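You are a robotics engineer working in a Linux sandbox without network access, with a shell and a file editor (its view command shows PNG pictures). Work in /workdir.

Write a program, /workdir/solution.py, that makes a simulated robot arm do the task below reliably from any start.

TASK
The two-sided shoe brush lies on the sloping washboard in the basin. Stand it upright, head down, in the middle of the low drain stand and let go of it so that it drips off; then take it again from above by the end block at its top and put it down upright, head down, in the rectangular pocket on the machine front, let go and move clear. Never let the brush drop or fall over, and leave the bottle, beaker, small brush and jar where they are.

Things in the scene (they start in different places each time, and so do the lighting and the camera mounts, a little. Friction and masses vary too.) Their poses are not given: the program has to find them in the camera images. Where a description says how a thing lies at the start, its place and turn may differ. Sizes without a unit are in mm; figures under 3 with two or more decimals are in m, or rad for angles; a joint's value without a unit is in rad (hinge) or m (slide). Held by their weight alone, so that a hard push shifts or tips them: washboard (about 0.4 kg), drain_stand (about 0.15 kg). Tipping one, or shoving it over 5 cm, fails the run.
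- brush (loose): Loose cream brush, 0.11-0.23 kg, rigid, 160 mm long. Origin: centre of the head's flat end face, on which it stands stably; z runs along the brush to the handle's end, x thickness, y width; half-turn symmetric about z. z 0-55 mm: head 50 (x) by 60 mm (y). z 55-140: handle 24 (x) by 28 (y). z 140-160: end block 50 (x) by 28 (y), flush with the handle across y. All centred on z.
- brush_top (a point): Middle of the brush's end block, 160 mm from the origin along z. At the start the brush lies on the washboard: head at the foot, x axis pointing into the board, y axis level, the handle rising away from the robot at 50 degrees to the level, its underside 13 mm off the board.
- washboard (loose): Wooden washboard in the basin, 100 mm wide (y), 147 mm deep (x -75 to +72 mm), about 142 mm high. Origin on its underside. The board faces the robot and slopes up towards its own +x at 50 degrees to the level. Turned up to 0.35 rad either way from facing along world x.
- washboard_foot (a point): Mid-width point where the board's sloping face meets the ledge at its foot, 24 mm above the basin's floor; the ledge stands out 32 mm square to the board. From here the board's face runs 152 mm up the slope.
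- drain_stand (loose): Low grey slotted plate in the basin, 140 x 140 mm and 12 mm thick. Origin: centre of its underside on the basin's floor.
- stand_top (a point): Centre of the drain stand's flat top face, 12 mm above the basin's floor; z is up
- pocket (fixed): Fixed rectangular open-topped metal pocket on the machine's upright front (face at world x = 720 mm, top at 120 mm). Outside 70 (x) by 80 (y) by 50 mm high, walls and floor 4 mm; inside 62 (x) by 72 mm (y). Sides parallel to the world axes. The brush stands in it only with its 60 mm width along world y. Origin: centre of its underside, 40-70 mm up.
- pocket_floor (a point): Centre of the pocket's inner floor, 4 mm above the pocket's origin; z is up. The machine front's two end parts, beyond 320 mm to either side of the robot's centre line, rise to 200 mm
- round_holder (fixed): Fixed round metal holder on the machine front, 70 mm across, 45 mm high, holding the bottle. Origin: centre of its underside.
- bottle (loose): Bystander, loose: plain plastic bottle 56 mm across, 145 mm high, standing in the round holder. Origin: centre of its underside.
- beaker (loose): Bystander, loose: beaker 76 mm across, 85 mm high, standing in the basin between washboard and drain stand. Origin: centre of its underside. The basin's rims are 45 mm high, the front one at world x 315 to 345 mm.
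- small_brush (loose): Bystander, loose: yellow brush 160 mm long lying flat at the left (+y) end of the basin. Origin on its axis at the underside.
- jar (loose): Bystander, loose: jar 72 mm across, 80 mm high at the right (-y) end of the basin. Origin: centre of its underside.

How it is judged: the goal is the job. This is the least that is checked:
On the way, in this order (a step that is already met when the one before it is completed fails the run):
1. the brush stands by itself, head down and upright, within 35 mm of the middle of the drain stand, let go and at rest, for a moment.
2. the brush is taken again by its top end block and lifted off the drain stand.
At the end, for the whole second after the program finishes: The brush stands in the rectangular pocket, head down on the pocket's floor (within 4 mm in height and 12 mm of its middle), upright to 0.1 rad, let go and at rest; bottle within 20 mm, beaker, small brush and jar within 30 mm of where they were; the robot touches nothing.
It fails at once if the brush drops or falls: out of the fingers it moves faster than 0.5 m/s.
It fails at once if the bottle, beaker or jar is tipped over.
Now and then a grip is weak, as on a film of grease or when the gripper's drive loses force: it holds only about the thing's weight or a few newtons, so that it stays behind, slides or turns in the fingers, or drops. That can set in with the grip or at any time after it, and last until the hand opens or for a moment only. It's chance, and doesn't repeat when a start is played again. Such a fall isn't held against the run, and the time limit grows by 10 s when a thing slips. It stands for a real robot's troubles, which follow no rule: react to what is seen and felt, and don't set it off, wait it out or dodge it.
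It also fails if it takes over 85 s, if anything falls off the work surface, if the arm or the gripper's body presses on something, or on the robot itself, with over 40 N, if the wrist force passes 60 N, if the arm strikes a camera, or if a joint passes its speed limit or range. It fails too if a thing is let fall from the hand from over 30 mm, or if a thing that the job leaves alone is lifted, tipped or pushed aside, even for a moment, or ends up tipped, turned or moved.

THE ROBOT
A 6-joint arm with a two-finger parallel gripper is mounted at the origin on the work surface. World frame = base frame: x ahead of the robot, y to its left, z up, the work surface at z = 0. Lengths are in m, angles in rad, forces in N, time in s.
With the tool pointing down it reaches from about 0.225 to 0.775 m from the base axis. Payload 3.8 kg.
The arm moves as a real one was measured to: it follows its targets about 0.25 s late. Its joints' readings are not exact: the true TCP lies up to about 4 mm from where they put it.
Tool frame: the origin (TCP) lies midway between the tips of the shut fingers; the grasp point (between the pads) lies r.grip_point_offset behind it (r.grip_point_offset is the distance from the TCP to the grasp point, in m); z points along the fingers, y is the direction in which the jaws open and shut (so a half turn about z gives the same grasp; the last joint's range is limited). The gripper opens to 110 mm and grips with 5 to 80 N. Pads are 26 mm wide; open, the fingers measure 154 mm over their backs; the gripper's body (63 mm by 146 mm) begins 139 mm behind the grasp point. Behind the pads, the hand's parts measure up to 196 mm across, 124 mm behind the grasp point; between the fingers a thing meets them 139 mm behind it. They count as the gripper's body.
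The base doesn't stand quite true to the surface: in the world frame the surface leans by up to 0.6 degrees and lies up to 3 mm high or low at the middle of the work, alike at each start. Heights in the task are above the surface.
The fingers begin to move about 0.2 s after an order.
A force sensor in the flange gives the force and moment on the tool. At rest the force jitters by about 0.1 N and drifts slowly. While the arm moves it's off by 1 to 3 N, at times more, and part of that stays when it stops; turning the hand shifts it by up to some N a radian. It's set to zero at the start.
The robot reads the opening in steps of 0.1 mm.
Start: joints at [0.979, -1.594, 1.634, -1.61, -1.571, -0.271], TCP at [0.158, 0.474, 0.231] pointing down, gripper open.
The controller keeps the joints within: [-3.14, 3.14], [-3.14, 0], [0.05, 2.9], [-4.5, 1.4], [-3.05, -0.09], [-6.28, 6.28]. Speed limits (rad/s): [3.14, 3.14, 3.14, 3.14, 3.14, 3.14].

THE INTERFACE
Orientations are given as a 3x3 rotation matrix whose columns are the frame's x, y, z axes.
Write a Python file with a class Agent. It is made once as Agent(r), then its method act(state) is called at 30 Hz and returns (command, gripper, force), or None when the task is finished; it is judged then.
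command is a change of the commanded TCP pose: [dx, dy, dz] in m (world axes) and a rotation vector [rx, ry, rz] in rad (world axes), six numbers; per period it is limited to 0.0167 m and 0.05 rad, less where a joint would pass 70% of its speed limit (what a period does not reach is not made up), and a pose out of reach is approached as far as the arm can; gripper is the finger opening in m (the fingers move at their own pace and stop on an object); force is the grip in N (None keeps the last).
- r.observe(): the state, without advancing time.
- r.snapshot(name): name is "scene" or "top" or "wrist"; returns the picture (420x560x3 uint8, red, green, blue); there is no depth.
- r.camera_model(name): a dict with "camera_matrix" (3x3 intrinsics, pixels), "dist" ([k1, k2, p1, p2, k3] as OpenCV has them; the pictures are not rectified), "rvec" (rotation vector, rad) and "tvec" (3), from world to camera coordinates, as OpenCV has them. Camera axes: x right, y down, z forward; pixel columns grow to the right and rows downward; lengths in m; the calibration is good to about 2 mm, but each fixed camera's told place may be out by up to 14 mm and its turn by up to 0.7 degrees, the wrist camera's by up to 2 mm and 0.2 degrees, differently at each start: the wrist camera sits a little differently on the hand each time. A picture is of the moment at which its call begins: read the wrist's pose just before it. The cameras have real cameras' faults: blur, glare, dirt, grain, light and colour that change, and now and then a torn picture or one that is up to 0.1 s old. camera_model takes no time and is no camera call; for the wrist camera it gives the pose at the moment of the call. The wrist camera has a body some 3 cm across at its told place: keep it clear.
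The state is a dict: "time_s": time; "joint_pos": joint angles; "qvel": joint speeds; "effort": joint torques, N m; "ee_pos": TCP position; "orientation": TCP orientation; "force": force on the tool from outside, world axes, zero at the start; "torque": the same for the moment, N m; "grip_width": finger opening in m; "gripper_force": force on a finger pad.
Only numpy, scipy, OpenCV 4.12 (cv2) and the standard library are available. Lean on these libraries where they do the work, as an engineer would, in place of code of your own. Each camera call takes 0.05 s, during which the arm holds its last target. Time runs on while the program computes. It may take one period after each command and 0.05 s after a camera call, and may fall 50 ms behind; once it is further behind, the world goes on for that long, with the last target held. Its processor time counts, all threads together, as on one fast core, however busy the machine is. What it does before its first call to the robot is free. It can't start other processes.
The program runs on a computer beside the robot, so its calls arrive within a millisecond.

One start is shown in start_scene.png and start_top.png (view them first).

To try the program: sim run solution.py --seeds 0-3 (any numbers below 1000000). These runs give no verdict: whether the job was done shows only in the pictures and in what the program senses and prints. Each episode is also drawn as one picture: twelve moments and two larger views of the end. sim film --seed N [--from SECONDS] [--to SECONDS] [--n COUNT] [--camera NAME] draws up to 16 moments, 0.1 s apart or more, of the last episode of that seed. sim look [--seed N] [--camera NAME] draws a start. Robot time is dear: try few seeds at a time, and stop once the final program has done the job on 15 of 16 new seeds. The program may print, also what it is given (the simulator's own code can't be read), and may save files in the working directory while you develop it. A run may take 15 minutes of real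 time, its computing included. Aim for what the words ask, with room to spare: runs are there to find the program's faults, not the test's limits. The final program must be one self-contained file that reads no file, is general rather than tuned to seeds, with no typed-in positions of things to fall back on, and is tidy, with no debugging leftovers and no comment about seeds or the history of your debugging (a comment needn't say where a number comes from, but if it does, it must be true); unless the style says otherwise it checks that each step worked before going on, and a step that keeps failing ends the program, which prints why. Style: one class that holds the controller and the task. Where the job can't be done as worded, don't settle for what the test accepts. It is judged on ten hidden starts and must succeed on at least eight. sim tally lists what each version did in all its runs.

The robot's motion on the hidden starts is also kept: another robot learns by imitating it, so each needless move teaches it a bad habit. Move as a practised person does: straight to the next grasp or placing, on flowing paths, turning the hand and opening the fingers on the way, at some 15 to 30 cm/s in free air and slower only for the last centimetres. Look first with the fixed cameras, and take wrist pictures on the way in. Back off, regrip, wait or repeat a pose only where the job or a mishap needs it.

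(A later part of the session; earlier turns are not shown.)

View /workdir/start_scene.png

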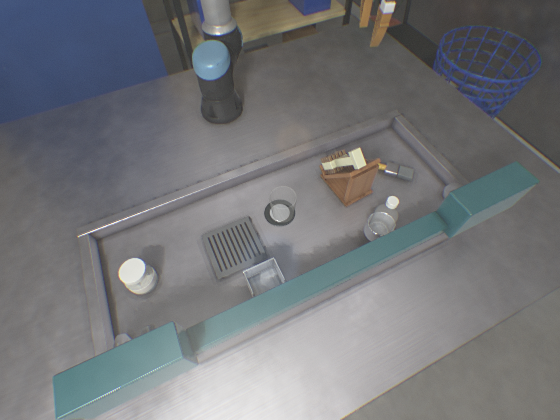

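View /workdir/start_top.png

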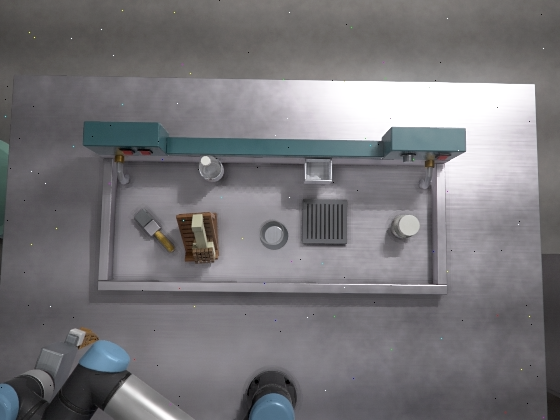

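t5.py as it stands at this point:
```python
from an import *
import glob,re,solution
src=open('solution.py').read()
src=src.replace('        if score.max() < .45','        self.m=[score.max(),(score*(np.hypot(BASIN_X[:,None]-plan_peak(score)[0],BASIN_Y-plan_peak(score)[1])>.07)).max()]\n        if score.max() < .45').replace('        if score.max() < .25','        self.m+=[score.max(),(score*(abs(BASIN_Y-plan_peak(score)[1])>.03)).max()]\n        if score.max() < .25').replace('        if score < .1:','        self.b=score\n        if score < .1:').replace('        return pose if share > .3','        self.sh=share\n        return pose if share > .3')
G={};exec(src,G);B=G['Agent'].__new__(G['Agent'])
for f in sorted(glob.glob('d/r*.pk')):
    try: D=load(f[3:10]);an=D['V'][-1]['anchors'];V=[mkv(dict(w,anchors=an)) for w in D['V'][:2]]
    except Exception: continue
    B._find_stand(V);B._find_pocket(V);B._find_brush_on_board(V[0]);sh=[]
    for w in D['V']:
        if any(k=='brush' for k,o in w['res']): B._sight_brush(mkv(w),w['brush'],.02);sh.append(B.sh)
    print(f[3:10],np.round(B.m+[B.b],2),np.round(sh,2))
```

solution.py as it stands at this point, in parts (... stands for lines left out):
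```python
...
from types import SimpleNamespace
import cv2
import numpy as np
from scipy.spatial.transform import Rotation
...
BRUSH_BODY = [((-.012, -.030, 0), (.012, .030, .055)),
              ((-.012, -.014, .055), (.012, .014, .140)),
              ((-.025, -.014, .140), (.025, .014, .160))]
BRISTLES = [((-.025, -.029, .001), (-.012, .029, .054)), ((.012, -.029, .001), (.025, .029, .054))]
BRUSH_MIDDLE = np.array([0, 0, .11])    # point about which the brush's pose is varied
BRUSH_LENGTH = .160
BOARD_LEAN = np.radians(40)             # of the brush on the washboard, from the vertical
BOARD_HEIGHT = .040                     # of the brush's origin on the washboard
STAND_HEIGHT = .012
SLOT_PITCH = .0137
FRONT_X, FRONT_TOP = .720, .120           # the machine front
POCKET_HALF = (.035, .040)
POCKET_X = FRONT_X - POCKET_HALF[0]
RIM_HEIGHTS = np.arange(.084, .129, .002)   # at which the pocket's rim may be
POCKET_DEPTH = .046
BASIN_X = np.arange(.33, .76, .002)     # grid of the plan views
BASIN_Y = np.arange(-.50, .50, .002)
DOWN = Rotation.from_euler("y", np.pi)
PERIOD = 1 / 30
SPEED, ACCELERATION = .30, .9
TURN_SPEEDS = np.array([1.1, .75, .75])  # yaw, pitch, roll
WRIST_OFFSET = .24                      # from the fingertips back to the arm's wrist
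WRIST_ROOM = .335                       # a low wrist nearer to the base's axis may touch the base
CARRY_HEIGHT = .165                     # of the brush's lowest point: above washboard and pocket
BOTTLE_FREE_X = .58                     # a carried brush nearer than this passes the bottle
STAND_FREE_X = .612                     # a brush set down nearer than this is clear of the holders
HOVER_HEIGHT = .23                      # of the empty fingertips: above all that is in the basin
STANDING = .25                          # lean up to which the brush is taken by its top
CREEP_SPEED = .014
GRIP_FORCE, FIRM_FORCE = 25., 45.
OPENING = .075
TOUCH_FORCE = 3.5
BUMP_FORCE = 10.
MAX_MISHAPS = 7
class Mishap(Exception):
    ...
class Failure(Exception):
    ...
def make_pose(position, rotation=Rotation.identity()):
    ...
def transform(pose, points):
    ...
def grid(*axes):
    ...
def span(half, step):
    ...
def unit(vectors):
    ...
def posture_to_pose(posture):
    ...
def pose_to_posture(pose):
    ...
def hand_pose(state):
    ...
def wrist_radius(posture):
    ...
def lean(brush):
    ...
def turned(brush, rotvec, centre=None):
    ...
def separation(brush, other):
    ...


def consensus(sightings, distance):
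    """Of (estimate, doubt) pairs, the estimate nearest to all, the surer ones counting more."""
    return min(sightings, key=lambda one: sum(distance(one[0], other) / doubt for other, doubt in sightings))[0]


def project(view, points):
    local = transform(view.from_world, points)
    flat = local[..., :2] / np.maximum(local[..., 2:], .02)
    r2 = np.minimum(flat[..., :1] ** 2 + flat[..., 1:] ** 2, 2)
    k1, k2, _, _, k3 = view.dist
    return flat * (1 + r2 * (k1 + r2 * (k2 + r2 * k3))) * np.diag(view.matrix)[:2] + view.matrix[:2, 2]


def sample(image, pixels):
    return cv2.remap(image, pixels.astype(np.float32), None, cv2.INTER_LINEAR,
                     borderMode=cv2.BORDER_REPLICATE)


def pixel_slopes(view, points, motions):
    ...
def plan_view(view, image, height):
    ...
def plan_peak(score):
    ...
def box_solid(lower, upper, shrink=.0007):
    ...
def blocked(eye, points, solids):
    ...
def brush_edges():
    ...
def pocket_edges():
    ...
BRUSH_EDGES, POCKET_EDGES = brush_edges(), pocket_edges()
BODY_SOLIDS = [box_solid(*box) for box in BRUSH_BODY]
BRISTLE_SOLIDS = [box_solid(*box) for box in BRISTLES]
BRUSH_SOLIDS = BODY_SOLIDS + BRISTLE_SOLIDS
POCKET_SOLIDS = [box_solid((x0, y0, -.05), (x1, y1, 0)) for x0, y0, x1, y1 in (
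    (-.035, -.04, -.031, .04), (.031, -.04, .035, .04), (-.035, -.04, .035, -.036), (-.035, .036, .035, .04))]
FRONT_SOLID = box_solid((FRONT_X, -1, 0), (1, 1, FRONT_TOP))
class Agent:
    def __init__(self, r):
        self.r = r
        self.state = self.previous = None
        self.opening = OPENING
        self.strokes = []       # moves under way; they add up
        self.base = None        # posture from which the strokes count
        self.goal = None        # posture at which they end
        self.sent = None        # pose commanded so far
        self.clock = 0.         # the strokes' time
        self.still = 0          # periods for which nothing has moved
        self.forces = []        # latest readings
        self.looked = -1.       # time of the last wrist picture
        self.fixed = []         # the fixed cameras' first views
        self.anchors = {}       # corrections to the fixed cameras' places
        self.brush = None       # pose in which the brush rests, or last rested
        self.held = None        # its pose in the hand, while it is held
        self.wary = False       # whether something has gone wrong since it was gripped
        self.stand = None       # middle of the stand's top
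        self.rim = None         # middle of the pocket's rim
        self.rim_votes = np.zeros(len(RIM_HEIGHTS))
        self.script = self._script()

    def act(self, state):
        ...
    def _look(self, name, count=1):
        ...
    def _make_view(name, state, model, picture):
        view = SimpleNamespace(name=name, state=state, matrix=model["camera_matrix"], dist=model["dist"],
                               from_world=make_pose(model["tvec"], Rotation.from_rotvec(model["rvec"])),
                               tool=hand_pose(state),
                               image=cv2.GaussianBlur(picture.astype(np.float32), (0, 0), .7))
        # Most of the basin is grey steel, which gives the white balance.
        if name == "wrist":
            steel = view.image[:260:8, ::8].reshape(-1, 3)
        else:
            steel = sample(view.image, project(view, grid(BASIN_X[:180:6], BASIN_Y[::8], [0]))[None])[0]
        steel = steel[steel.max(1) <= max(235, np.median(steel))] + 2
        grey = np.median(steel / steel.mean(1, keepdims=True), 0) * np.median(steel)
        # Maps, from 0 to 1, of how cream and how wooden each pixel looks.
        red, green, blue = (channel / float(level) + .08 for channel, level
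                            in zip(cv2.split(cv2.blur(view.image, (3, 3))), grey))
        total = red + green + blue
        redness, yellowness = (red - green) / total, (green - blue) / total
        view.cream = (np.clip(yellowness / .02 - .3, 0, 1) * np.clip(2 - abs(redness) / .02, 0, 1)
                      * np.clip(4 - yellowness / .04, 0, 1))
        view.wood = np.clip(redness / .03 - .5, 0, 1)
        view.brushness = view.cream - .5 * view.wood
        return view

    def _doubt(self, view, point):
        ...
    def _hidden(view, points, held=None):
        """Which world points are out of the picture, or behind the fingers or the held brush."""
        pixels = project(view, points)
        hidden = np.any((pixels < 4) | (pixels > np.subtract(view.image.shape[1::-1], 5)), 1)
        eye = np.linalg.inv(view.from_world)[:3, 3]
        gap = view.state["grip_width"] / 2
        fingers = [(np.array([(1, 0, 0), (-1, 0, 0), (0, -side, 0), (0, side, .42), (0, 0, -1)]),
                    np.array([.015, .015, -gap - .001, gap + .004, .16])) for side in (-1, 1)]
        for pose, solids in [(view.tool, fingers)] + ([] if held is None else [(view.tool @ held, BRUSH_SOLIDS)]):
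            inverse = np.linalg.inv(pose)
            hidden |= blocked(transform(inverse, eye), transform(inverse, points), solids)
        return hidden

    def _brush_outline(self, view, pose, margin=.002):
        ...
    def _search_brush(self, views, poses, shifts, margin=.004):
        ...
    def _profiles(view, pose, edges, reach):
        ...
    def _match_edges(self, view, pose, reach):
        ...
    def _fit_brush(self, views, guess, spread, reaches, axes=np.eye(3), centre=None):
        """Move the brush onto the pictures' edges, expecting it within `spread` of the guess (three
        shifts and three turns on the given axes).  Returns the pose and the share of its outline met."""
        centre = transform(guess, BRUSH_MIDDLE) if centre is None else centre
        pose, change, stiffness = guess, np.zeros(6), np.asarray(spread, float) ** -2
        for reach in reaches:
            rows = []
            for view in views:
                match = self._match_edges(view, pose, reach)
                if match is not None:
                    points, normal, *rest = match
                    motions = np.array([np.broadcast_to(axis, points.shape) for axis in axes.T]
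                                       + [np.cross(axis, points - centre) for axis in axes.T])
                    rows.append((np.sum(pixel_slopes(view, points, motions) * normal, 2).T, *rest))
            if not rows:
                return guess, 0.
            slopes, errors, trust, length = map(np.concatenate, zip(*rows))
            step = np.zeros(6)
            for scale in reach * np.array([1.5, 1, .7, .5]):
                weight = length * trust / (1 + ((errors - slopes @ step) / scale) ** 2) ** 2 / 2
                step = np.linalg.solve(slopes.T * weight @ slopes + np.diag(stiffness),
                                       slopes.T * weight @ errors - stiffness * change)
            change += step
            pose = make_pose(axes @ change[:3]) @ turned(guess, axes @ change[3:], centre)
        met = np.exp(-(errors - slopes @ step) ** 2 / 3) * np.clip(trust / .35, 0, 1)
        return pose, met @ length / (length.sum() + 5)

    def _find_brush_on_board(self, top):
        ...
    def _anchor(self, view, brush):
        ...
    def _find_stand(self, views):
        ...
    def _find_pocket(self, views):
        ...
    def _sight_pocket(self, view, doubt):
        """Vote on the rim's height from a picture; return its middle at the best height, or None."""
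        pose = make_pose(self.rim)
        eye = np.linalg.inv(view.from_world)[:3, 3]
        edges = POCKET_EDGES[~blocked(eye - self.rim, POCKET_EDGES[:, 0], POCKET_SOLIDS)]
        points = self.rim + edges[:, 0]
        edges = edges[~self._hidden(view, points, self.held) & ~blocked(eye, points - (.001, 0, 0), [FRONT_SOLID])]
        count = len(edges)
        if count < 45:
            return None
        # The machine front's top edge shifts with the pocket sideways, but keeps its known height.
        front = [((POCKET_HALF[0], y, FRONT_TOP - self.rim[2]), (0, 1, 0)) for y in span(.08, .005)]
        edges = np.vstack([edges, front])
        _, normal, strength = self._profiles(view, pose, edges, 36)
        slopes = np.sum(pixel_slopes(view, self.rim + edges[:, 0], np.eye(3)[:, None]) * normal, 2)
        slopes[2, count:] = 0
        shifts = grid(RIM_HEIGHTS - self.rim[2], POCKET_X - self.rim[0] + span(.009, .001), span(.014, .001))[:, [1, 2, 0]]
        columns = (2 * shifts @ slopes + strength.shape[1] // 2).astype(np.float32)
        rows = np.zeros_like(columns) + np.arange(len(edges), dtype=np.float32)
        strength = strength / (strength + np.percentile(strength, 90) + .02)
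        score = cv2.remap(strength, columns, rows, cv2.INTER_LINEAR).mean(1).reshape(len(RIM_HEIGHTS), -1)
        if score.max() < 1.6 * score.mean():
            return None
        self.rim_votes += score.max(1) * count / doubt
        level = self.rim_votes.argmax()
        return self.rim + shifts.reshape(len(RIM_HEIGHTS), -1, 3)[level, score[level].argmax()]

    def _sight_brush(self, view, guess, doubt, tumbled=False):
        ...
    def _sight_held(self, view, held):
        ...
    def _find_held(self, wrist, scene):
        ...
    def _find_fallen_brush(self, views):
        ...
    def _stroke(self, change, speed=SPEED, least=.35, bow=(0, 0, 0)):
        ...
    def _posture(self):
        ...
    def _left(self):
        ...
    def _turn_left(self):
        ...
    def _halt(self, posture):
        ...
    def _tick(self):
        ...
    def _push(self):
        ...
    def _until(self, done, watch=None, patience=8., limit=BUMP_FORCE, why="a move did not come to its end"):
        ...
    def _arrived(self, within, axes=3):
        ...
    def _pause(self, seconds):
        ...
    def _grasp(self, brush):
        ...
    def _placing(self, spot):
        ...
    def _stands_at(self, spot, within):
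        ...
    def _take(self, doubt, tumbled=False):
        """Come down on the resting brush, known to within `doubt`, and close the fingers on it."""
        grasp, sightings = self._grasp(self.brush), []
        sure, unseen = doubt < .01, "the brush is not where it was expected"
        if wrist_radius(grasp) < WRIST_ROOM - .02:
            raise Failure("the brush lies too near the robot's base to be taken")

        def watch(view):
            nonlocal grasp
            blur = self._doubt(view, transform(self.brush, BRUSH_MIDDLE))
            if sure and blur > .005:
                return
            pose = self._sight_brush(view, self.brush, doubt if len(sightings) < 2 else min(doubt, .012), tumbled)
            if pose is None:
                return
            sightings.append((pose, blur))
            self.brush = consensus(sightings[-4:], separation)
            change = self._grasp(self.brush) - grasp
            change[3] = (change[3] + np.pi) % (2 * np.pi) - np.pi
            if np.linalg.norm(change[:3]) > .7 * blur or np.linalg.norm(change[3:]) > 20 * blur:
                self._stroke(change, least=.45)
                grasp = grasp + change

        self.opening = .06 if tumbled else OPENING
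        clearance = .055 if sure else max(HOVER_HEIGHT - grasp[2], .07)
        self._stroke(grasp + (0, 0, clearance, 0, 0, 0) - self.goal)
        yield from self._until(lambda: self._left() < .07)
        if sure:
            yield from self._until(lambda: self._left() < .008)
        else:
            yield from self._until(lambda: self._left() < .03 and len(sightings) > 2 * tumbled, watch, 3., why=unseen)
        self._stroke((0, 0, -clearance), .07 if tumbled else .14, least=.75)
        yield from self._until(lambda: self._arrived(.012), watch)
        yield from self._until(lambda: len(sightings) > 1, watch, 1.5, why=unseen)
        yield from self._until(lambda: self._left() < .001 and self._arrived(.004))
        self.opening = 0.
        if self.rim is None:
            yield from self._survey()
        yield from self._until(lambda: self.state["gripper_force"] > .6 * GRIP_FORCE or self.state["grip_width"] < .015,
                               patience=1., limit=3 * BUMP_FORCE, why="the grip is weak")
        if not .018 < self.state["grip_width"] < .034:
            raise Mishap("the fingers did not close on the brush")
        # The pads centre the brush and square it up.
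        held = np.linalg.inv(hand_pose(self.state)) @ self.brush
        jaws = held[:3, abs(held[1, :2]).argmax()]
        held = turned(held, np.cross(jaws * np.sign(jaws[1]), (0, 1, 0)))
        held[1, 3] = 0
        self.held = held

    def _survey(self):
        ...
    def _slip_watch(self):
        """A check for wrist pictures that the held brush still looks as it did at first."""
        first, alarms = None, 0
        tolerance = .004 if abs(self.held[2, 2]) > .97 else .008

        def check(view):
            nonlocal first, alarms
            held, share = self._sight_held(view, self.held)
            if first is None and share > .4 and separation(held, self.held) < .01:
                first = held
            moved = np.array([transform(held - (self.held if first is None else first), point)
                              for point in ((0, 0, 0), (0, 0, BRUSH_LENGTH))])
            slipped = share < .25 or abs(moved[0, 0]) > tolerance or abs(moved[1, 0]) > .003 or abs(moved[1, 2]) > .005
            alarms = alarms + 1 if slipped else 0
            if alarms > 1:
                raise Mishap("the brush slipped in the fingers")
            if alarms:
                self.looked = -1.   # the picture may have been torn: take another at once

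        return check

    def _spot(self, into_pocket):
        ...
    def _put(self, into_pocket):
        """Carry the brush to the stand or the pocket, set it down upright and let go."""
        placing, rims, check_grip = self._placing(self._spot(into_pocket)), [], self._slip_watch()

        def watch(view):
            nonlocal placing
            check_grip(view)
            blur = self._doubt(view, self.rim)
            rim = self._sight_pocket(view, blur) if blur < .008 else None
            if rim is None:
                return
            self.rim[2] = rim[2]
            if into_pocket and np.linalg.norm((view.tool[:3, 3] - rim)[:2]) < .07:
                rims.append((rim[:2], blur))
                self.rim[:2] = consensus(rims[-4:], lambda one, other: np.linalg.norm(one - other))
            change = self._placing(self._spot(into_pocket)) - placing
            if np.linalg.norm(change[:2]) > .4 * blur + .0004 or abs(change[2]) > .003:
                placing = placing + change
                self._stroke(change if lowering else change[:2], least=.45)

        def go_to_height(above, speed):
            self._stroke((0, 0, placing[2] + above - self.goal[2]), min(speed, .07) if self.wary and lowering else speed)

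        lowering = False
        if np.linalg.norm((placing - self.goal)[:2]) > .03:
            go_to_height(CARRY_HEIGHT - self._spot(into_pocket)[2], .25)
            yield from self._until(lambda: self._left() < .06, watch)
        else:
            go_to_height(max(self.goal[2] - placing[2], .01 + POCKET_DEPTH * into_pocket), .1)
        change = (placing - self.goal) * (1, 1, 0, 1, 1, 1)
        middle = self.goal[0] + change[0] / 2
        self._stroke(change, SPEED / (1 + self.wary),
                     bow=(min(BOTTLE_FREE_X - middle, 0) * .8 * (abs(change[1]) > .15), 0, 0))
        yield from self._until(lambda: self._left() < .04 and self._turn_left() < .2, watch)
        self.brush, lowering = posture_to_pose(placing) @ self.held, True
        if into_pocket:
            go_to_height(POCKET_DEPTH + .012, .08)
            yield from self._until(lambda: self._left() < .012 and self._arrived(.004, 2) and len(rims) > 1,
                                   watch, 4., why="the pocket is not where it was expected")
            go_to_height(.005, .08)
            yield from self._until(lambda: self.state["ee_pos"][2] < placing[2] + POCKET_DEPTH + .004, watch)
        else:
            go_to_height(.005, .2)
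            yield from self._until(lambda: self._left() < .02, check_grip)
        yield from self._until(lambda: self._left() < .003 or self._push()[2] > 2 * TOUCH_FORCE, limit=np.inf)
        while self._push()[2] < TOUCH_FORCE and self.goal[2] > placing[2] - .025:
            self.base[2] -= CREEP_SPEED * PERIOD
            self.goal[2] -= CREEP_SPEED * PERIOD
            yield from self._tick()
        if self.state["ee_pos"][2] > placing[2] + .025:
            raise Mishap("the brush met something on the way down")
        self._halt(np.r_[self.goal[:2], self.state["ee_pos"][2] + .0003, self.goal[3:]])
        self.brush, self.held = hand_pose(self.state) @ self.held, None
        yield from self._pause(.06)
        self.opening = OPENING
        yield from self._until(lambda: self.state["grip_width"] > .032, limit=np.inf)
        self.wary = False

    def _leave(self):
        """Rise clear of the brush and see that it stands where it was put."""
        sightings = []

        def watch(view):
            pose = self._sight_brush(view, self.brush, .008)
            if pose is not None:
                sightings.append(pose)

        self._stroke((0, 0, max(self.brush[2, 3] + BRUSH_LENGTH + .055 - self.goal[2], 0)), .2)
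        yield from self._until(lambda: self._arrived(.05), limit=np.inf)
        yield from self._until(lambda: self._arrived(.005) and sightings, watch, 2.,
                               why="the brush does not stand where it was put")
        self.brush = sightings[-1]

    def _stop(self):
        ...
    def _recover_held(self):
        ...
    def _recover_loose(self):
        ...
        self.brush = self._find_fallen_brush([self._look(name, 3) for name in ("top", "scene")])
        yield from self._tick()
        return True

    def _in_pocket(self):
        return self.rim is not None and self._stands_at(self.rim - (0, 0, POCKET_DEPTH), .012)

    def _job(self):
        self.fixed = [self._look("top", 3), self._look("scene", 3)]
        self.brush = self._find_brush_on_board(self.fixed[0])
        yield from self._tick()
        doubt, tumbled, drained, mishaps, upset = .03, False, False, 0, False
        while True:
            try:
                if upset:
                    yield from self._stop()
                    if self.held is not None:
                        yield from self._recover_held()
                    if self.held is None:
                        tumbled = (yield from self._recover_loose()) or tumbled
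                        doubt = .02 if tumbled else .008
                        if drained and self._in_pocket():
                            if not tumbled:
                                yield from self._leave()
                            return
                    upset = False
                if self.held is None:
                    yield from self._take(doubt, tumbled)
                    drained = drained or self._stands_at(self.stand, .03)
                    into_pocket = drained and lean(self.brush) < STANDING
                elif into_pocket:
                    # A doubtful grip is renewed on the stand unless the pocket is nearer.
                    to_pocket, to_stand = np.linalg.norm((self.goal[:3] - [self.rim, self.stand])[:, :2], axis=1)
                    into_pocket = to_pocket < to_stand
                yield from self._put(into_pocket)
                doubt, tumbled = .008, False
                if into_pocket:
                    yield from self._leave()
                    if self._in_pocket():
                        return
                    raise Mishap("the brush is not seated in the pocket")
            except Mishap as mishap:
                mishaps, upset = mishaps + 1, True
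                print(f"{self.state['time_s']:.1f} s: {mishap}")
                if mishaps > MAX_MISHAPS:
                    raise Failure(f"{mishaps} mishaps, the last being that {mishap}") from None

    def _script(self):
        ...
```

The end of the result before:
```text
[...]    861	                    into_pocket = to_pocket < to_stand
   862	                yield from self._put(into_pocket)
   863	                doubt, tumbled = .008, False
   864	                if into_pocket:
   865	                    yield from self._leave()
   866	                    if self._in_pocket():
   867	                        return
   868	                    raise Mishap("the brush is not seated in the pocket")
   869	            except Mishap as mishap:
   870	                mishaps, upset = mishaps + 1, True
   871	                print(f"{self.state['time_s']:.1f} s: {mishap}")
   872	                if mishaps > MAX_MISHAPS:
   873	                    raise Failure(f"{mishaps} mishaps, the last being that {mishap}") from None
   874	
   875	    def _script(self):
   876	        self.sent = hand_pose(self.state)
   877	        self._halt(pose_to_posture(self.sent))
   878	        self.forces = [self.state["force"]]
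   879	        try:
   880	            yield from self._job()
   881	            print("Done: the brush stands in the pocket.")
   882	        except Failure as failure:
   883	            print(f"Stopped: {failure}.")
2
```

```bash
cd /workdir; python3 - <<'E'
exec(open('ed.py').read())
between('def project(view','def sample','''def project(view, points):
    """Pixels of world points in a rectified picture."""
    local = transform(view.from_world, points)
    return local[..., :2] / np.maximum(local[..., 2:], .02) * np.diag(view.matrix)[:2] + view.matrix[:2, 2]


''')
sub('''        view = SimpleNamespace(name=name, state=state, matrix=model["camera_matrix"], dist=model["dist"],
                               from_world=make_pose(model["tvec"], Rotation.from_rotvec(model["rvec"])),
                               tool=hand_pose(state),
                               image=cv2.GaussianBlur(picture.astype(np.float32), (0, 0), .7))
''','''        image = cv2.GaussianBlur(picture.astype(np.float32), (0, 0), .7)
        if np.any(model["dist"]):
            image = cv2.undistort(image, model["camera_matrix"], model["dist"])
        view = SimpleNamespace(name=name, state=state, tool=hand_pose(state), image=image,
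                               matrix=model["camera_matrix"],
                               from_world=make_pose(model["tvec"], Rotation.from_rotvec(model["rvec"])))
''')
between('            moved = np.array([transform(held -','            if alarms > 1','''            head, top = abs(transform(held - (self.held if first is None else first), [(0, 0, 0), (0, 0, BRUSH_LENGTH)]))
            moved = share < .25 or head[0] > tolerance or top[0] > .003 or top[2] > .005
            weak = view.state["gripper_force"] < .4 * GRIP_FORCE and not self.wary
            alarms = alarms + 1 if moved or weak else 0
''')
sub('raise Mishap("the brush slipped in the fingers")','raise Mishap("the brush slipped in the fingers" if moved else "the grip went weak")')
sub('''            head, top = abs(transform(held - (self.held if first is None else first), [(0, 0, 0), (0, 0, BRUSH_LENGTH)]))
''','''            reference = self.held if first is None else first
            head, top = abs(transform(held - reference, [(0, 0, 0), (0, 0, BRUSH_LENGTH)]))
''')
sub('''        """A check for wrist pictures that the held brush still looks as it did at first."""
        first, alarms = None, 0
        tolerance = .004 if abs(self.held[2, 2]) > .97 else .008
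''','''        """A check, for each wrist picture, that the grip holds and the brush sits as it did at first."""
        first, alarms = None, 0
        tolerance = .004 if abs(self.held[2, 2]) > .97 else .008    # the top grasp must fit the pocket
''')
sub('''            self._stroke((0, 0, placing[2] + above - self.goal[2]), min(speed, .07) if self.wary and lowering else speed)
''','''            if self.wary and lowering:
                speed = min(speed, .07)
            self._stroke((0, 0, placing[2] + above - self.goal[2]), speed)
''')
between('        yield from self._until(lambda: self._left() < .003 or self._push()','    def _leave','''        yield from self._set_down(placing[2])

    def _set_down(self, height):
        """Creep on until the brush touches, with the hand at about the given height, and let go."""
        yield from self._until(lambda: self._left() < .003 or self._push()[2] > 2 * TOUCH_FORCE, limit=np.inf)
        # A weak grip gives way before a touch is felt, so the search has an end.
        while self._push()[2] < TOUCH_FORCE and self.goal[2] > height - .025:
            self.base[2] -= CREEP_SPEED * PERIOD
            self.goal[2] -= CREEP_SPEED * PERIOD
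            yield from self._tick()
        if self.state["ee_pos"][2] > height + .025:
            raise Mishap("the brush met something on the way down")
        self._halt(np.r_[self.goal[:2], self.state["ee_pos"][2] + .0003, self.goal[3:]])
        self.brush, self.held = hand_pose(self.state) @ self.held, None
        yield from self._pause(.06)
        self.opening = OPENING
        yield from self._until(lambda: self.state["grip_width"] > .032, limit=np.inf, why="the hand did not open")
        self.wary = False

''')
sub('''        self.opening = 0.
        if self.rim is None:
''','''        yield from self._grip()

    def _grip(self):
        """Close the fingers, check that they hold the brush, and note how it sits between them."""
        self.opening = 0.
        if self.rim is None:    # the time the fingers take is used for computing
''')
sub('''        shifts = grid(RIM_HEIGHTS - self.rim[2], POCKET_X - self.rim[0] + span(.009, .001), span(.014, .001))[:, [1, 2, 0]]
''','''        places = grid(RIM_HEIGHTS, POCKET_X + span(.009, .001), self.rim[1] + span(.014, .001))
        shifts = places[:, [1, 2, 0]] - self.rim
''')
sub('FRONT_X, FRONT_TOP = .720, .120           #','FRONT_X, FRONT_TOP = .720, .120         #')
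sub('''    def _job(self):
''','''    def _job(self):
        """Take and put until the brush has drained on the stand and stands in the pocket."""
''')
sub('''        gap = view.state["grip_width"] / 2
''','''        gap = view.state["grip_width"] / 2      # each finger is a wedge, thin at its tip
''')
sub('''            for scale in reach * np''','''            # Few reweighted linear steps, so that a fit ends within the time of a camera call.
            for scale in reach * np''')
sub('''        self.rim_votes = np.zeros(len(RIM_HEIGHTS))
''','''        self.rim_votes = np.zeros(len(RIM_HEIGHTS))     # the pictures' evidence for each height
''')
save()
E
sed -n 285,630p solution.py; awk 'length>120' solution.py; python3 -m pyflakes solution.py; python3 t5.py 2>&1 | cut -c1-10 | tail -3; sed -i 's/< .45/< 1.05/g; s/< .25/< .35/g' t5.py; python3 t5.py | cut -c1-100
```

```text

    def _brush_outline(self, view, pose, margin=.002):
        """The brush's edge samples that the camera sees, a step of `margin` outwards across each,
        and at which of them that step leaves the cream body."""
        eye = np.linalg.inv(view.from_world @ pose)[:3, 3]
        edges = BRUSH_EDGES[(np.einsum("nij,nj->ni", BRUSH_EDGES[:, 2:], eye - BRUSH_EDGES[:, 0]) > 0).any(1)]
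        edges = edges[~blocked(eye, edges[:, 0], BRUSH_SOLIDS) & ~self._hidden(view, transform(pose, edges[:, 0]))]
        points, along, first, second = edges.transpose(1, 0, 2)
        out = unit(np.cross(along, points - eye))
        out *= margin * np.sign(np.sum(out * (first + second), 1, keepdims=True))
        ray = unit(points + out - eye)
        outline = (~blocked(eye, points + out + .2 * ray, BODY_SOLIDS)
                   | blocked(eye, points + out + .008 * ray, BRISTLE_SOLIDS))
        return edges, out, outline

    def _search_brush(self, views, poses, shifts, margin=.004):
        """Move each pose by the shift that best puts cream inside its outline and none outside.
        Returns (score, pose) pairs, best first."""
        found = []
        for pose in poses:
            score = np.zeros(len(shifts))
            for view in views:
                edges, out, outline = self._brush_outline(view, pose, margin)
                points, out = edges[outline, 0], out[outline]
                if len(points) < 8:
                    continue
                pairs = transform(pose, np.vstack([points - out, points + out]))
                slopes = pixel_slopes(view, pairs, np.eye(3)[:, None]).reshape(3, -1)
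                pixels = project(view, pairs) + (shifts @ slopes).reshape(len(shifts), -1, 2)
                inside, outside = np.split(sample(view.brushness, pixels), 2, 1)
                score += (inside - outside).sum(1) / (len(points) + 15) / len(views)
            found.append((score.max(), make_pose(shifts[score.argmax()]) @ pose))
        return sorted(found, key=lambda one: -one[0])

    @staticmethod
    def _profiles(view, pose, edges, reach):
        """Edge strength along the normals of projected edge samples, in half-pixel steps."""
        pixels = project(view, transform(pose, edges[:, 0]))
        along = unit(project(view, transform(pose, edges[:, 0] + .001 * edges[:, 1])) - pixels)
        normal = along[:, ::-1] * (1, -1)
        line = pixels[:, None] + span(reach + 1, .5)[:, None] * normal[:, None]
        colours = sum(sample(view.image, line + step * along[:, None]) for step in (-1.5, 0, 1.5))
        strength = np.linalg.norm(colours[:, 2:] - colours[:, :-2], axis=2)
        return line[:, 1:-1], normal, strength / (colours.mean((1, 2))[:, None] + 30)

    def _match_edges(self, view, pose, reach):
        """For the brush's edge samples: world points, normals in the picture, how many pixels along
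        them the picture's edge lies, and how far that match is to be trusted."""
        edges, out, outline = self._brush_outline(view, pose)
        if len(edges) < 12:
            return None
        points, offsets, rows = transform(pose, edges[:, 0]), span(reach, .5), np.arange(len(edges))
        line, normal, strength = self._profiles(view, pose, edges, reach)
        outward = np.sign(np.sum(pixel_slopes(view, points, out @ pose[:3, :3].T) * normal, 1, keepdims=True))
        step = (normal * outward * (3 if view.name == "wrist" else 1.5))[:, None]
        inside, outside = (sample(view.brushness, line[:, 1:-1] + side * step) for side in (-1, 1))
        fitting = np.where(outline[:, None], inside - outside, .5 * np.maximum(inside, outside))
        before, here, after = strength[:, :-2], strength[:, 1:-1], strength[:, 2:]
        trust = np.sqrt(here / (here + .2)) * np.clip(.1 + fitting / .6, .05, 1) * (here >= before) * (here >= after)
        pick = (trust * (1 - .4 * (offsets / reach) ** 2)).argmax(1)
        a, b, c = before[rows, pick], here[rows, pick], after[rows, pick]
        errors = offsets[pick] + np.clip(.25 * (c - a) / np.maximum(2 * b - a - c, 1e-6), -.25, .25)
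        length = np.linalg.norm(pixel_slopes(view, points, edges[:, 1] @ pose[:3, :3].T), axis=1)
        return points, normal, errors, trust[rows, pick], length / length.max()

    def _fit_brush(self, views, guess, spread, reaches, axes=np.eye(3), centre=None):
        """Move the brush onto the pictures' edges, expecting it within `spread` of the guess (three
        shifts and three turns on the given axes).  Returns the pose and the share of its outline met."""
        centre = transform(guess, BRUSH_MIDDLE) if centre is None else centre
        pose, change, stiffness = guess, np.zeros(6), np.asarray(spread, float) ** -2
        for reach in reaches:
            rows = []
            for view in views:
                match = self._match_edges(view, pose, reach)
                if match is not None:
                    points, normal, *rest = match
                    motions = np.array([np.broadcast_to(axis, points.shape) for axis in axes.T]
                                       + [np.cross(axis, points - centre) for axis in axes.T])
                    rows.append((np.sum(pixel_slopes(view, points, motions) * normal, 2).T, *rest))
            if not rows:
                return guess, 0.
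            slopes, errors, trust, length = map(np.concatenate, zip(*rows))
            step = np.zeros(6)
            # Few reweighted linear steps, so that a fit ends within the time of a camera call.
            for scale in reach * np.array([1.5, 1, .7, .5]):
                weight = length * trust / (1 + ((errors - slopes @ step) / scale) ** 2) ** 2 / 2
                step = np.linalg.solve(slopes.T * weight @ slopes + np.diag(stiffness),
                                       slopes.T * weight @ errors - stiffness * change)
            change += step
            pose = make_pose(axes @ change[:3]) @ turned(guess, axes @ change[3:], centre)
        met = np.exp(-(errors - slopes @ step) ** 2 / 3) * np.clip(trust / .35, 0, 1)
        return pose, met @ length / (length.sum() + 5)

    def _find_brush_on_board(self, top):
        """First guess of the brush's pose: cream on the wood of the washboard, seen from above."""
        wood = plan_view(top, top.wood, .08)
        board = plan_peak(cv2.blur(wood, (55, 70)))
        poses = [make_pose([*(board - .06 * np.array([np.cos(yaw), np.sin(yaw)])), BOARD_HEIGHT],
                           Rotation.from_euler("ZY", [yaw, BOARD_LEAN])) for yaw in span(1.05, .07)]
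        score, pose = self._search_brush([top], poses, grid(span(.033, .003), span(.033, .003), [0]), .006)[0]
        if score < .1:
            raise Failure("the brush is not to be seen on the washboard")
        return self._fit_brush([top], pose, [.005, .005, 1e-4, 1e-3, 1e-3, .05], (2, 1.5))[0]

    def _anchor(self, view, brush):
        """Shift a fixed camera so that it sees the brush where the wrist camera found it."""
        _, seen = self._search_brush([view], [brush], grid(span(.036, .002), span(.036, .002), [0]), .005)[0]
        seen, _ = self._fit_brush([view], seen, [.003, .003, 1e-4, 1e-3, 1e-3, 1e-3], (2, 1.5))
        return make_pose(transform(seen, BRUSH_MIDDLE) - transform(brush, BRUSH_MIDDLE))

    def _find_stand(self, views):
        """Middle of the stand's top, from its nine dark slots and the two edges beside them."""
        x, y = span(.074, .002)[:, None], span(.074, .002)[None]
        slots = -np.cos(2 * np.pi * y / SLOT_PITCH) * (abs(x) < .056) * (abs(y) < 4.75 * SLOT_PITCH)
        sides = 1. * (abs(x) < .07) * (abs(abs(y) - .07) < .003)
        score = 0
        for view in views:
            plan = plan_view(view, np.log(view.image.mean(2) + 10), STAND_HEIGHT)
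            detail = cv2.blur(plan - cv2.blur(plan, (7, 1)), (1, 5))
            detail = np.clip(detail / max(np.percentile(abs(detail), 95), .02), -1, 1)
            match = (cv2.filter2D(detail, -1, slots / abs(slots).sum())
                     + .3 * cv2.filter2D(abs(detail), -1, sides / sides.sum()))
            score = score + (match if view.name == "top" else .7 * cv2.dilate(match, np.ones((5, 7))))
        if score.max() < 1.05:
            raise Failure("the drain stand is not to be seen")
        return np.r_[plan_peak(score), STAND_HEIGHT]

    def _find_pocket(self, views):
        """First guess of the middle of the pocket's rim: a front edge between two side edges."""
        score = 0
        for view in views:
            plan = plan_view(view, np.log(view.image.mean(2) + 10), RIM_HEIGHTS.mean())
            ridge = abs(cv2.Sobel(plan, -1, 0, 1)) - abs(cv2.Sobel(plan, -1, 1, 0))
            front = cv2.blur(cv2.dilate(np.clip(ridge, 0, .4), np.ones((3, 1))), (34, 1))
            side = cv2.blur(cv2.dilate(np.clip(-ridge, 0, .4), np.ones((1, 3))), (1, 26))
            match = np.cbrt(abs(np.roll(front, 17, 0) * np.roll(side, 19, 1) * np.roll(side, -19, 1)))
            score = score + (match if view.name == "top" else .7 * cv2.dilate(match, np.ones((15, 11))))
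        score *= (abs(BASIN_X - POCKET_X) < .02)[:, None] * (abs(BASIN_Y) < .29)
        if score.max() < .35:
            raise Failure("the pocket is not to be seen")
        return np.r_[plan_peak(cv2.blur(score, (3, 3))), RIM_HEIGHTS.mean()]

    def _sight_pocket(self, view, doubt):
        """Vote on the rim's height from a picture; return its middle at the best height, or None."""
        pose = make_pose(self.rim)
        eye = np.linalg.inv(view.from_world)[:3, 3]
        edges = POCKET_EDGES[~blocked(eye - self.rim, POCKET_EDGES[:, 0], POCKET_SOLIDS)]
        points = self.rim + edges[:, 0]
        edges = edges[~self._hidden(view, points, self.held) & ~blocked(eye, points - (.001, 0, 0), [FRONT_SOLID])]
        count = len(edges)
        if count < 45:
            return None
        # The machine front's top edge shifts with the pocket sideways, but keeps its known height.
        front = [((POCKET_HALF[0], y, FRONT_TOP - self.rim[2]), (0, 1, 0)) for y in span(.08, .005)]
        edges = np.vstack([edges, front])
        _, normal, strength = self._profiles(view, pose, edges, 36)
        slopes = np.sum(pixel_slopes(view, self.rim + edges[:, 0], np.eye(3)[:, None]) * normal, 2)
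        slopes[2, count:] = 0
        places = grid(RIM_HEIGHTS, POCKET_X + span(.009, .001), self.rim[1] + span(.014, .001))
        shifts = places[:, [1, 2, 0]] - self.rim
        columns = (2 * shifts @ slopes + strength.shape[1] // 2).astype(np.float32)
        rows = np.zeros_like(columns) + np.arange(len(edges), dtype=np.float32)
        strength = strength / (strength + np.percentile(strength, 90) + .02)
        score = cv2.remap(strength, columns, rows, cv2.INTER_LINEAR).mean(1).reshape(len(RIM_HEIGHTS), -1)
        if score.max() < 1.6 * score.mean():
            return None
        self.rim_votes += score.max(1) * count / doubt
        level = self.rim_votes.argmax()
        return self.rim + shifts.reshape(len(RIM_HEIGHTS), -1, 3)[level, score[level].argmax()]

    def _sight_brush(self, view, guess, doubt, tumbled=False):
        """The resting brush in a wrist picture, searched within `doubt` of a guess, or None."""
        turns = span(min(8 * doubt, .24), .08)
        shifts = grid(span(doubt, .002), span(doubt, .002), [0])
        _, pose = self._search_brush([view], [turned(guess, (0, 0, turn)) for turn in turns], shifts)[0]
        spread = [.005, .005, .006, .08, .08, .1] if tumbled else [.005, .005, .001, .004, .004, .1]
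        pose, share = self._fit_brush([view], pose, spread, (6, 4, 2))
        return pose if share > .36 else None

    def _sight_held(self, view, held):
        """The brush's pose in the hand, near a guess, and the share of its edges met.
        Between the pads it can only slide and swing."""
        pad = transform(view.tool, (0, 0, -self.r.grip_point_offset))
        pose, share = self._fit_brush([view], view.tool @ held, [.003, .001, .003, .004, .05, .01],
                                      (10, 5, 2), view.tool[:3, :3], pad)
        return np.linalg.inv(view.tool) @ pose, share

    def _find_held(self, wrist, scene):
        """The brush's pose in the hand after a slip.  The wrist camera looks almost along the
        brush, so the scene camera decides between the swings that look alike to it."""
        axes, pad = wrist.tool[:3, :3], transform(wrist.tool, (0, 0, -self.r.grip_point_offset))
        poses = [turned(wrist.tool @ self.held, angle * axes[:, 1], pad) for angle in span(.98, .07)]
        shifts = grid(span(.02, .002), [0], np.arange(-.012, .05, .004)) @ axes.T
        best = (0, None)
        for _, pose in self._search_brush([wrist], poses, shifts, .002):
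            held, share = self._sight_held(wrist, np.linalg.inv(wrist.tool) @ pose)
            side, _ = self._search_brush([scene], [scene.tool @ held], grid(span(.004, .002), span(.004, .002), [0]))[0]
            if share > .3 and share + .7 * side > best[0]:
                best = (share + .7 * side, held)
        if best[1] is None:
            raise Mishap("the brush in the hand is not to be made out")
        return best[1]

    def _find_fallen_brush(self, views):
        """The brush's pose, however it lies, from both fixed cameras."""
        heights = np.arange(.02, .17, .02)
        votes = []
        for height in heights:
            top, scene = (cv2.blur(plan_view(view, view.cream, height), (25, 25)) for view in views)
            votes.append(top * (scene + .2))
        votes = np.array(votes)
        corners = np.vstack([grid(*zip(*box)) for box in BRUSH_BODY + BRISTLES])
        ways = [Rotation.from_euler("ZYZ", angles, degrees=True) for angles in np.vstack([
            grid(np.arange(0, 360, 15), (40, 65, 90), (0, 90)), grid(np.arange(0, 180, 15), [0], [0])])]
        found = []
        for _ in range(2):
            middle = plan_peak(votes.max(0))
            votes[:, np.hypot(BASIN_X[:, None] - middle[0], BASIN_Y - middle[1]) < .08] = 0
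            shifts = grid(span(.036, .006), span(.036, .006), (0, .012, .035, .065))
            poses = [make_pose([*(middle - way.apply((0, 0, .085))[:2]), -way.apply(corners)[:, 2].min()], way)
                     for way in ways]
            found += self._search_brush(views, poses, shifts, .005)
        best = (0, None)
        for _, pose in sorted(found, key=lambda one: -one[0])[:10]:
            pose, score = self._fit_brush(views, pose, [.006, .006, .006, .15, .15, .15], (3, 2, 1.5))
            if score > best[0]:
                best = (score, pose)
        if best[0] < .08:
            raise Mishap("the brush is not to be seen")
        return best[1]

    # ------------------------------------------------------------------ moving

    def _stroke(self, change, speed=SPEED, least=.35, bow=(0, 0, 0)):
        """Begin a smooth move by `change` of the posture, on top of those under way."""
        change = np.r_[change, np.zeros(6 - len(change))]
        length = np.linalg.norm(change[:3]) + np.linalg.norm(bow)
        duration = max(1.5 * length / speed, 1.5 * np.linalg.norm(change[3:] / TURN_SPEEDS),
                       np.sqrt(6 * length / ACCELERATION), least)
        if not self.strokes:
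            self.clock = self.state["time_s"] - PERIOD
        self.strokes.append(SimpleNamespace(start=self.clock, duration=duration, change=change,
                                            bow=np.r_[bow, 0, 0, 0]))
        self.goal = self.goal + change

    def _posture(self):
        posture = self.base.copy()
        for stroke in self.strokes:
            phase = min((self.clock - stroke.start) / stroke.duration, 1)
            done = phase * phase * (3 - 2 * phase)
            posture += done * stroke.change + 4 * done * (1 - done) * stroke.bow
        return posture

    def _left(self):
        """Distance that the commanded position has still to go."""
        return np.linalg.norm((self.goal - self._posture())[:3])

    def _turn_left(self):
        return np.linalg.norm((self.goal - self._posture())[3:])

    def _halt(self, posture):
        self.strokes, self.base, self.goal = [], posture.copy(), posture.copy()

    def _tick(self):
        """Send one period's command.  Time lost to the cameras is made up gently."""
        state = self.state
        self.clock = min(state["time_s"], self.clock + 1.3 * PERIOD)
        # What the arm did not follow is not made up, so count from where it comes to rest.
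        self.still = 0 if self.strokes or abs(state["qvel"]).max() > .015 else self.still + 1
        if self.still > 6 and np.linalg.norm(self._push()) < TOUCH_FORCE:
            self.sent, self.still = hand_pose(state), 0
        pose = posture_to_pose(self._posture())
        shift = pose[:3, 3] - self.sent[:3, 3]
        turn = Rotation.from_matrix(pose[:3, :3] @ self.sent[:3, :3].T).as_rotvec()
        # The straighter the elbow, the faster it must turn for a given speed of the wrist.
        wrist = np.linalg.norm(shift - WRIST_OFFSET * np.cross(turn, pose[:3, 2]))
        scale = 1 / max(1, np.linalg.norm(shift) / .016, np.linalg.norm(turn) / .045,
                        wrist / (.0135 * np.sin(np.clip(state["joint_pos"][2], .3, np.pi / 2))))
        self.sent = make_pose(self.sent[:3, 3] + scale * shift,
                              Rotation.from_rotvec(scale * turn) * Rotation.from_matrix(self.sent[:3, :3]))
        if all(self.clock >= stroke.start + stroke.duration for stroke in self.strokes):
            self._halt(self.goal)
        yield scale * np.r_[shift, turn], self.opening, FIRM_FORCE if self.wary else GRIP_FORCE
        self.forces = self.forces[-23:] + [self.state["force"]]

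    def _push(self):
        """The force on the hand beyond what it read a moment ago."""
        return self.forces[-1] - np.median(self.forces[:15], 0)

    def _until(self, done, watch=None, patience=8., limit=BUMP_FORCE, why="a move did not come to its end"):
        """Keep moving until `done()`, giving `watch` a wrist picture several times a second."""
        start = self.state["time_s"]
        while not done():
            if self.state["time_s"] > start + patience:
                raise Mishap(why)
            if watch and self.state["time_s"] > self.looked + .2:
                self.looked = self.state["time_s"]
                watch(self._look("wrist"))
            yield from self._tick()
            if self.held is not None and self.state["grip_width"] < .015:
                self.held = None
                raise Mishap("the brush is out of the fingers")
            if np.linalg.norm(self._push()) > limit:
                raise Mishap("the hand bumped into something")

    def _arrived(self, within, axes=3):
        return np.linalg.norm((self.state["ee_pos"] - self.goal[:3])[:axes]) < within

    def _pause(self, seconds):
        end = self.state["time_s"] + seconds
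        yield from self._until(lambda: self.state["time_s"] >= end, limit=np.inf)

    # ------------------------------------------------------------------ the task

    def _grasp(self, brush):
        """The posture for taking the brush: by its end block if it stands, otherwise by its handle."""
        across, wide, axis = brush[:3, :3].T
        if lean(brush) < STANDING:
            along = -axis if lean(brush) > .05 else np.array([0, 0, -1.])
            point = transform(brush, (0, 0, .149))
            ahead = unit(np.cross(wide * np.sign(wide @ self.sent[:3, 1]), along))
        else:
            jaws, height = (wide, .118) if abs(wide[2]) < .7 else (across, .100)
            under = np.cross(axis, jaws)
            under *= -np.sign(under[2])
            slant = min(lean(brush), np.radians(64))
            along = np.sin(slant) * under - np.cos(slant) * axis
            point = transform(brush, (0, 0, height)) - .004 * under
            ahead = -np.cos(slant) * under - np.sin(slant) * axis
        pose = make_pose(point + self.r.grip_point_offset * along)
        pose[:3, :3] = np.c_[ahead, np.cross(along, ahead), along]
        pose[2, 3] = max(pose[2, 3], .012)
        return pose_to_posture(pose)

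    def _placing(self, spot):
        """The posture in which the held brush stands upright on the spot."""
        axis = DOWN.apply(self.held[:3, 2])
        for yaw in -np.sign(spot[1]) * np.arange(0, 1.3, .15):  # a tilted hand may have to swing aside
            posture = np.array([0, 0, 0, yaw, -np.arctan2(axis[0], axis[2]), 0])
            posture[:3] = spot - transform(posture_to_pose(posture), self.held[:3, 3])
            if wrist_radius(posture) > WRIST_ROOM:
                break
        return posture

    def _stands_at(self, spot, within):
        """Whether the resting brush stands upright on the spot."""
    print(
          
AttributeE
010_740 [1.8  0.8  0.68 0.31 1.08] [0.58 0.63 0.66 0.68 0.66 0.78 0.73 0.68 0.   0.47 0.64 0.72 0.7 
 0.73 0.59 0.65 0.65]
018_583 [1.65 0.8  0.65 0.4  1.1 ] [0.52 0.49 0.58 0.63 0.72 0.68 0.72 0.47 0.53 0.58 0.61 0.38 0.57
123_385 [1.72 0.88 0.65 0.31 0.52] [0.55 0.69 0.65 0.71 0.8  0.79 0.77 0.73 0.65 0.74 0.66 0.75 0.71
320_812 [1.46 0.87 0.65 0.27 0.89] [0.3  0.55 0.48 0.54 0.71 0.73 0.71 0.7  0.68 0.7  0.68 0.64 0.58
358_248 [1.74 0.92 0.63 0.36 1.02] [0.54 0.52 0.63 0.65 0.68 0.67 0.66 0.67 0.75 0.75 0.72 0.63 0.69
478_643 [1.7  0.97 0.67 0.29 0.92] [0.48 0.51 0.48 0.54 0.7  0.69 0.62 0.59]
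553_936 [1.78 0.85 0.68 0.4  1.01] [0.52 0.61 0.62 0.63 0.69 0.63 0.62 0.64 0.31 0.63 0.68 0.66 0.63
635_192 [1.45 0.81 0.68 0.42 1.08] [0.5  0.54 0.43 0.6  0.69 0.68 0.67 0.7  0.62 0.68 0.67 0.55 0.58
701_646 [1.63 0.79 0.64 0.35 1.12] [0.49 0.42 0.46 0.7  0.76 0.78 0.69]
803_482 [1.69 0.78 0.68 0.4  1.1 ] [0.51 0.59 0.67 0.65 0.75 0.62 0.7  0.48 0.48 0.63 0.66 0.67 0.75
902_767 [1.59 0.85 0.68 0.48 1.1 ] [0.48 0.57 0.65 0.75 0.7  0.7  0.69 0.62]
920_340 [1.72 0.97 0.67 0.43 1.07] [0.42 0.6  0.54 0.72 0.75 0.78 0.7  0.65 0.24 0.54 0.37 0.37 0.49
```

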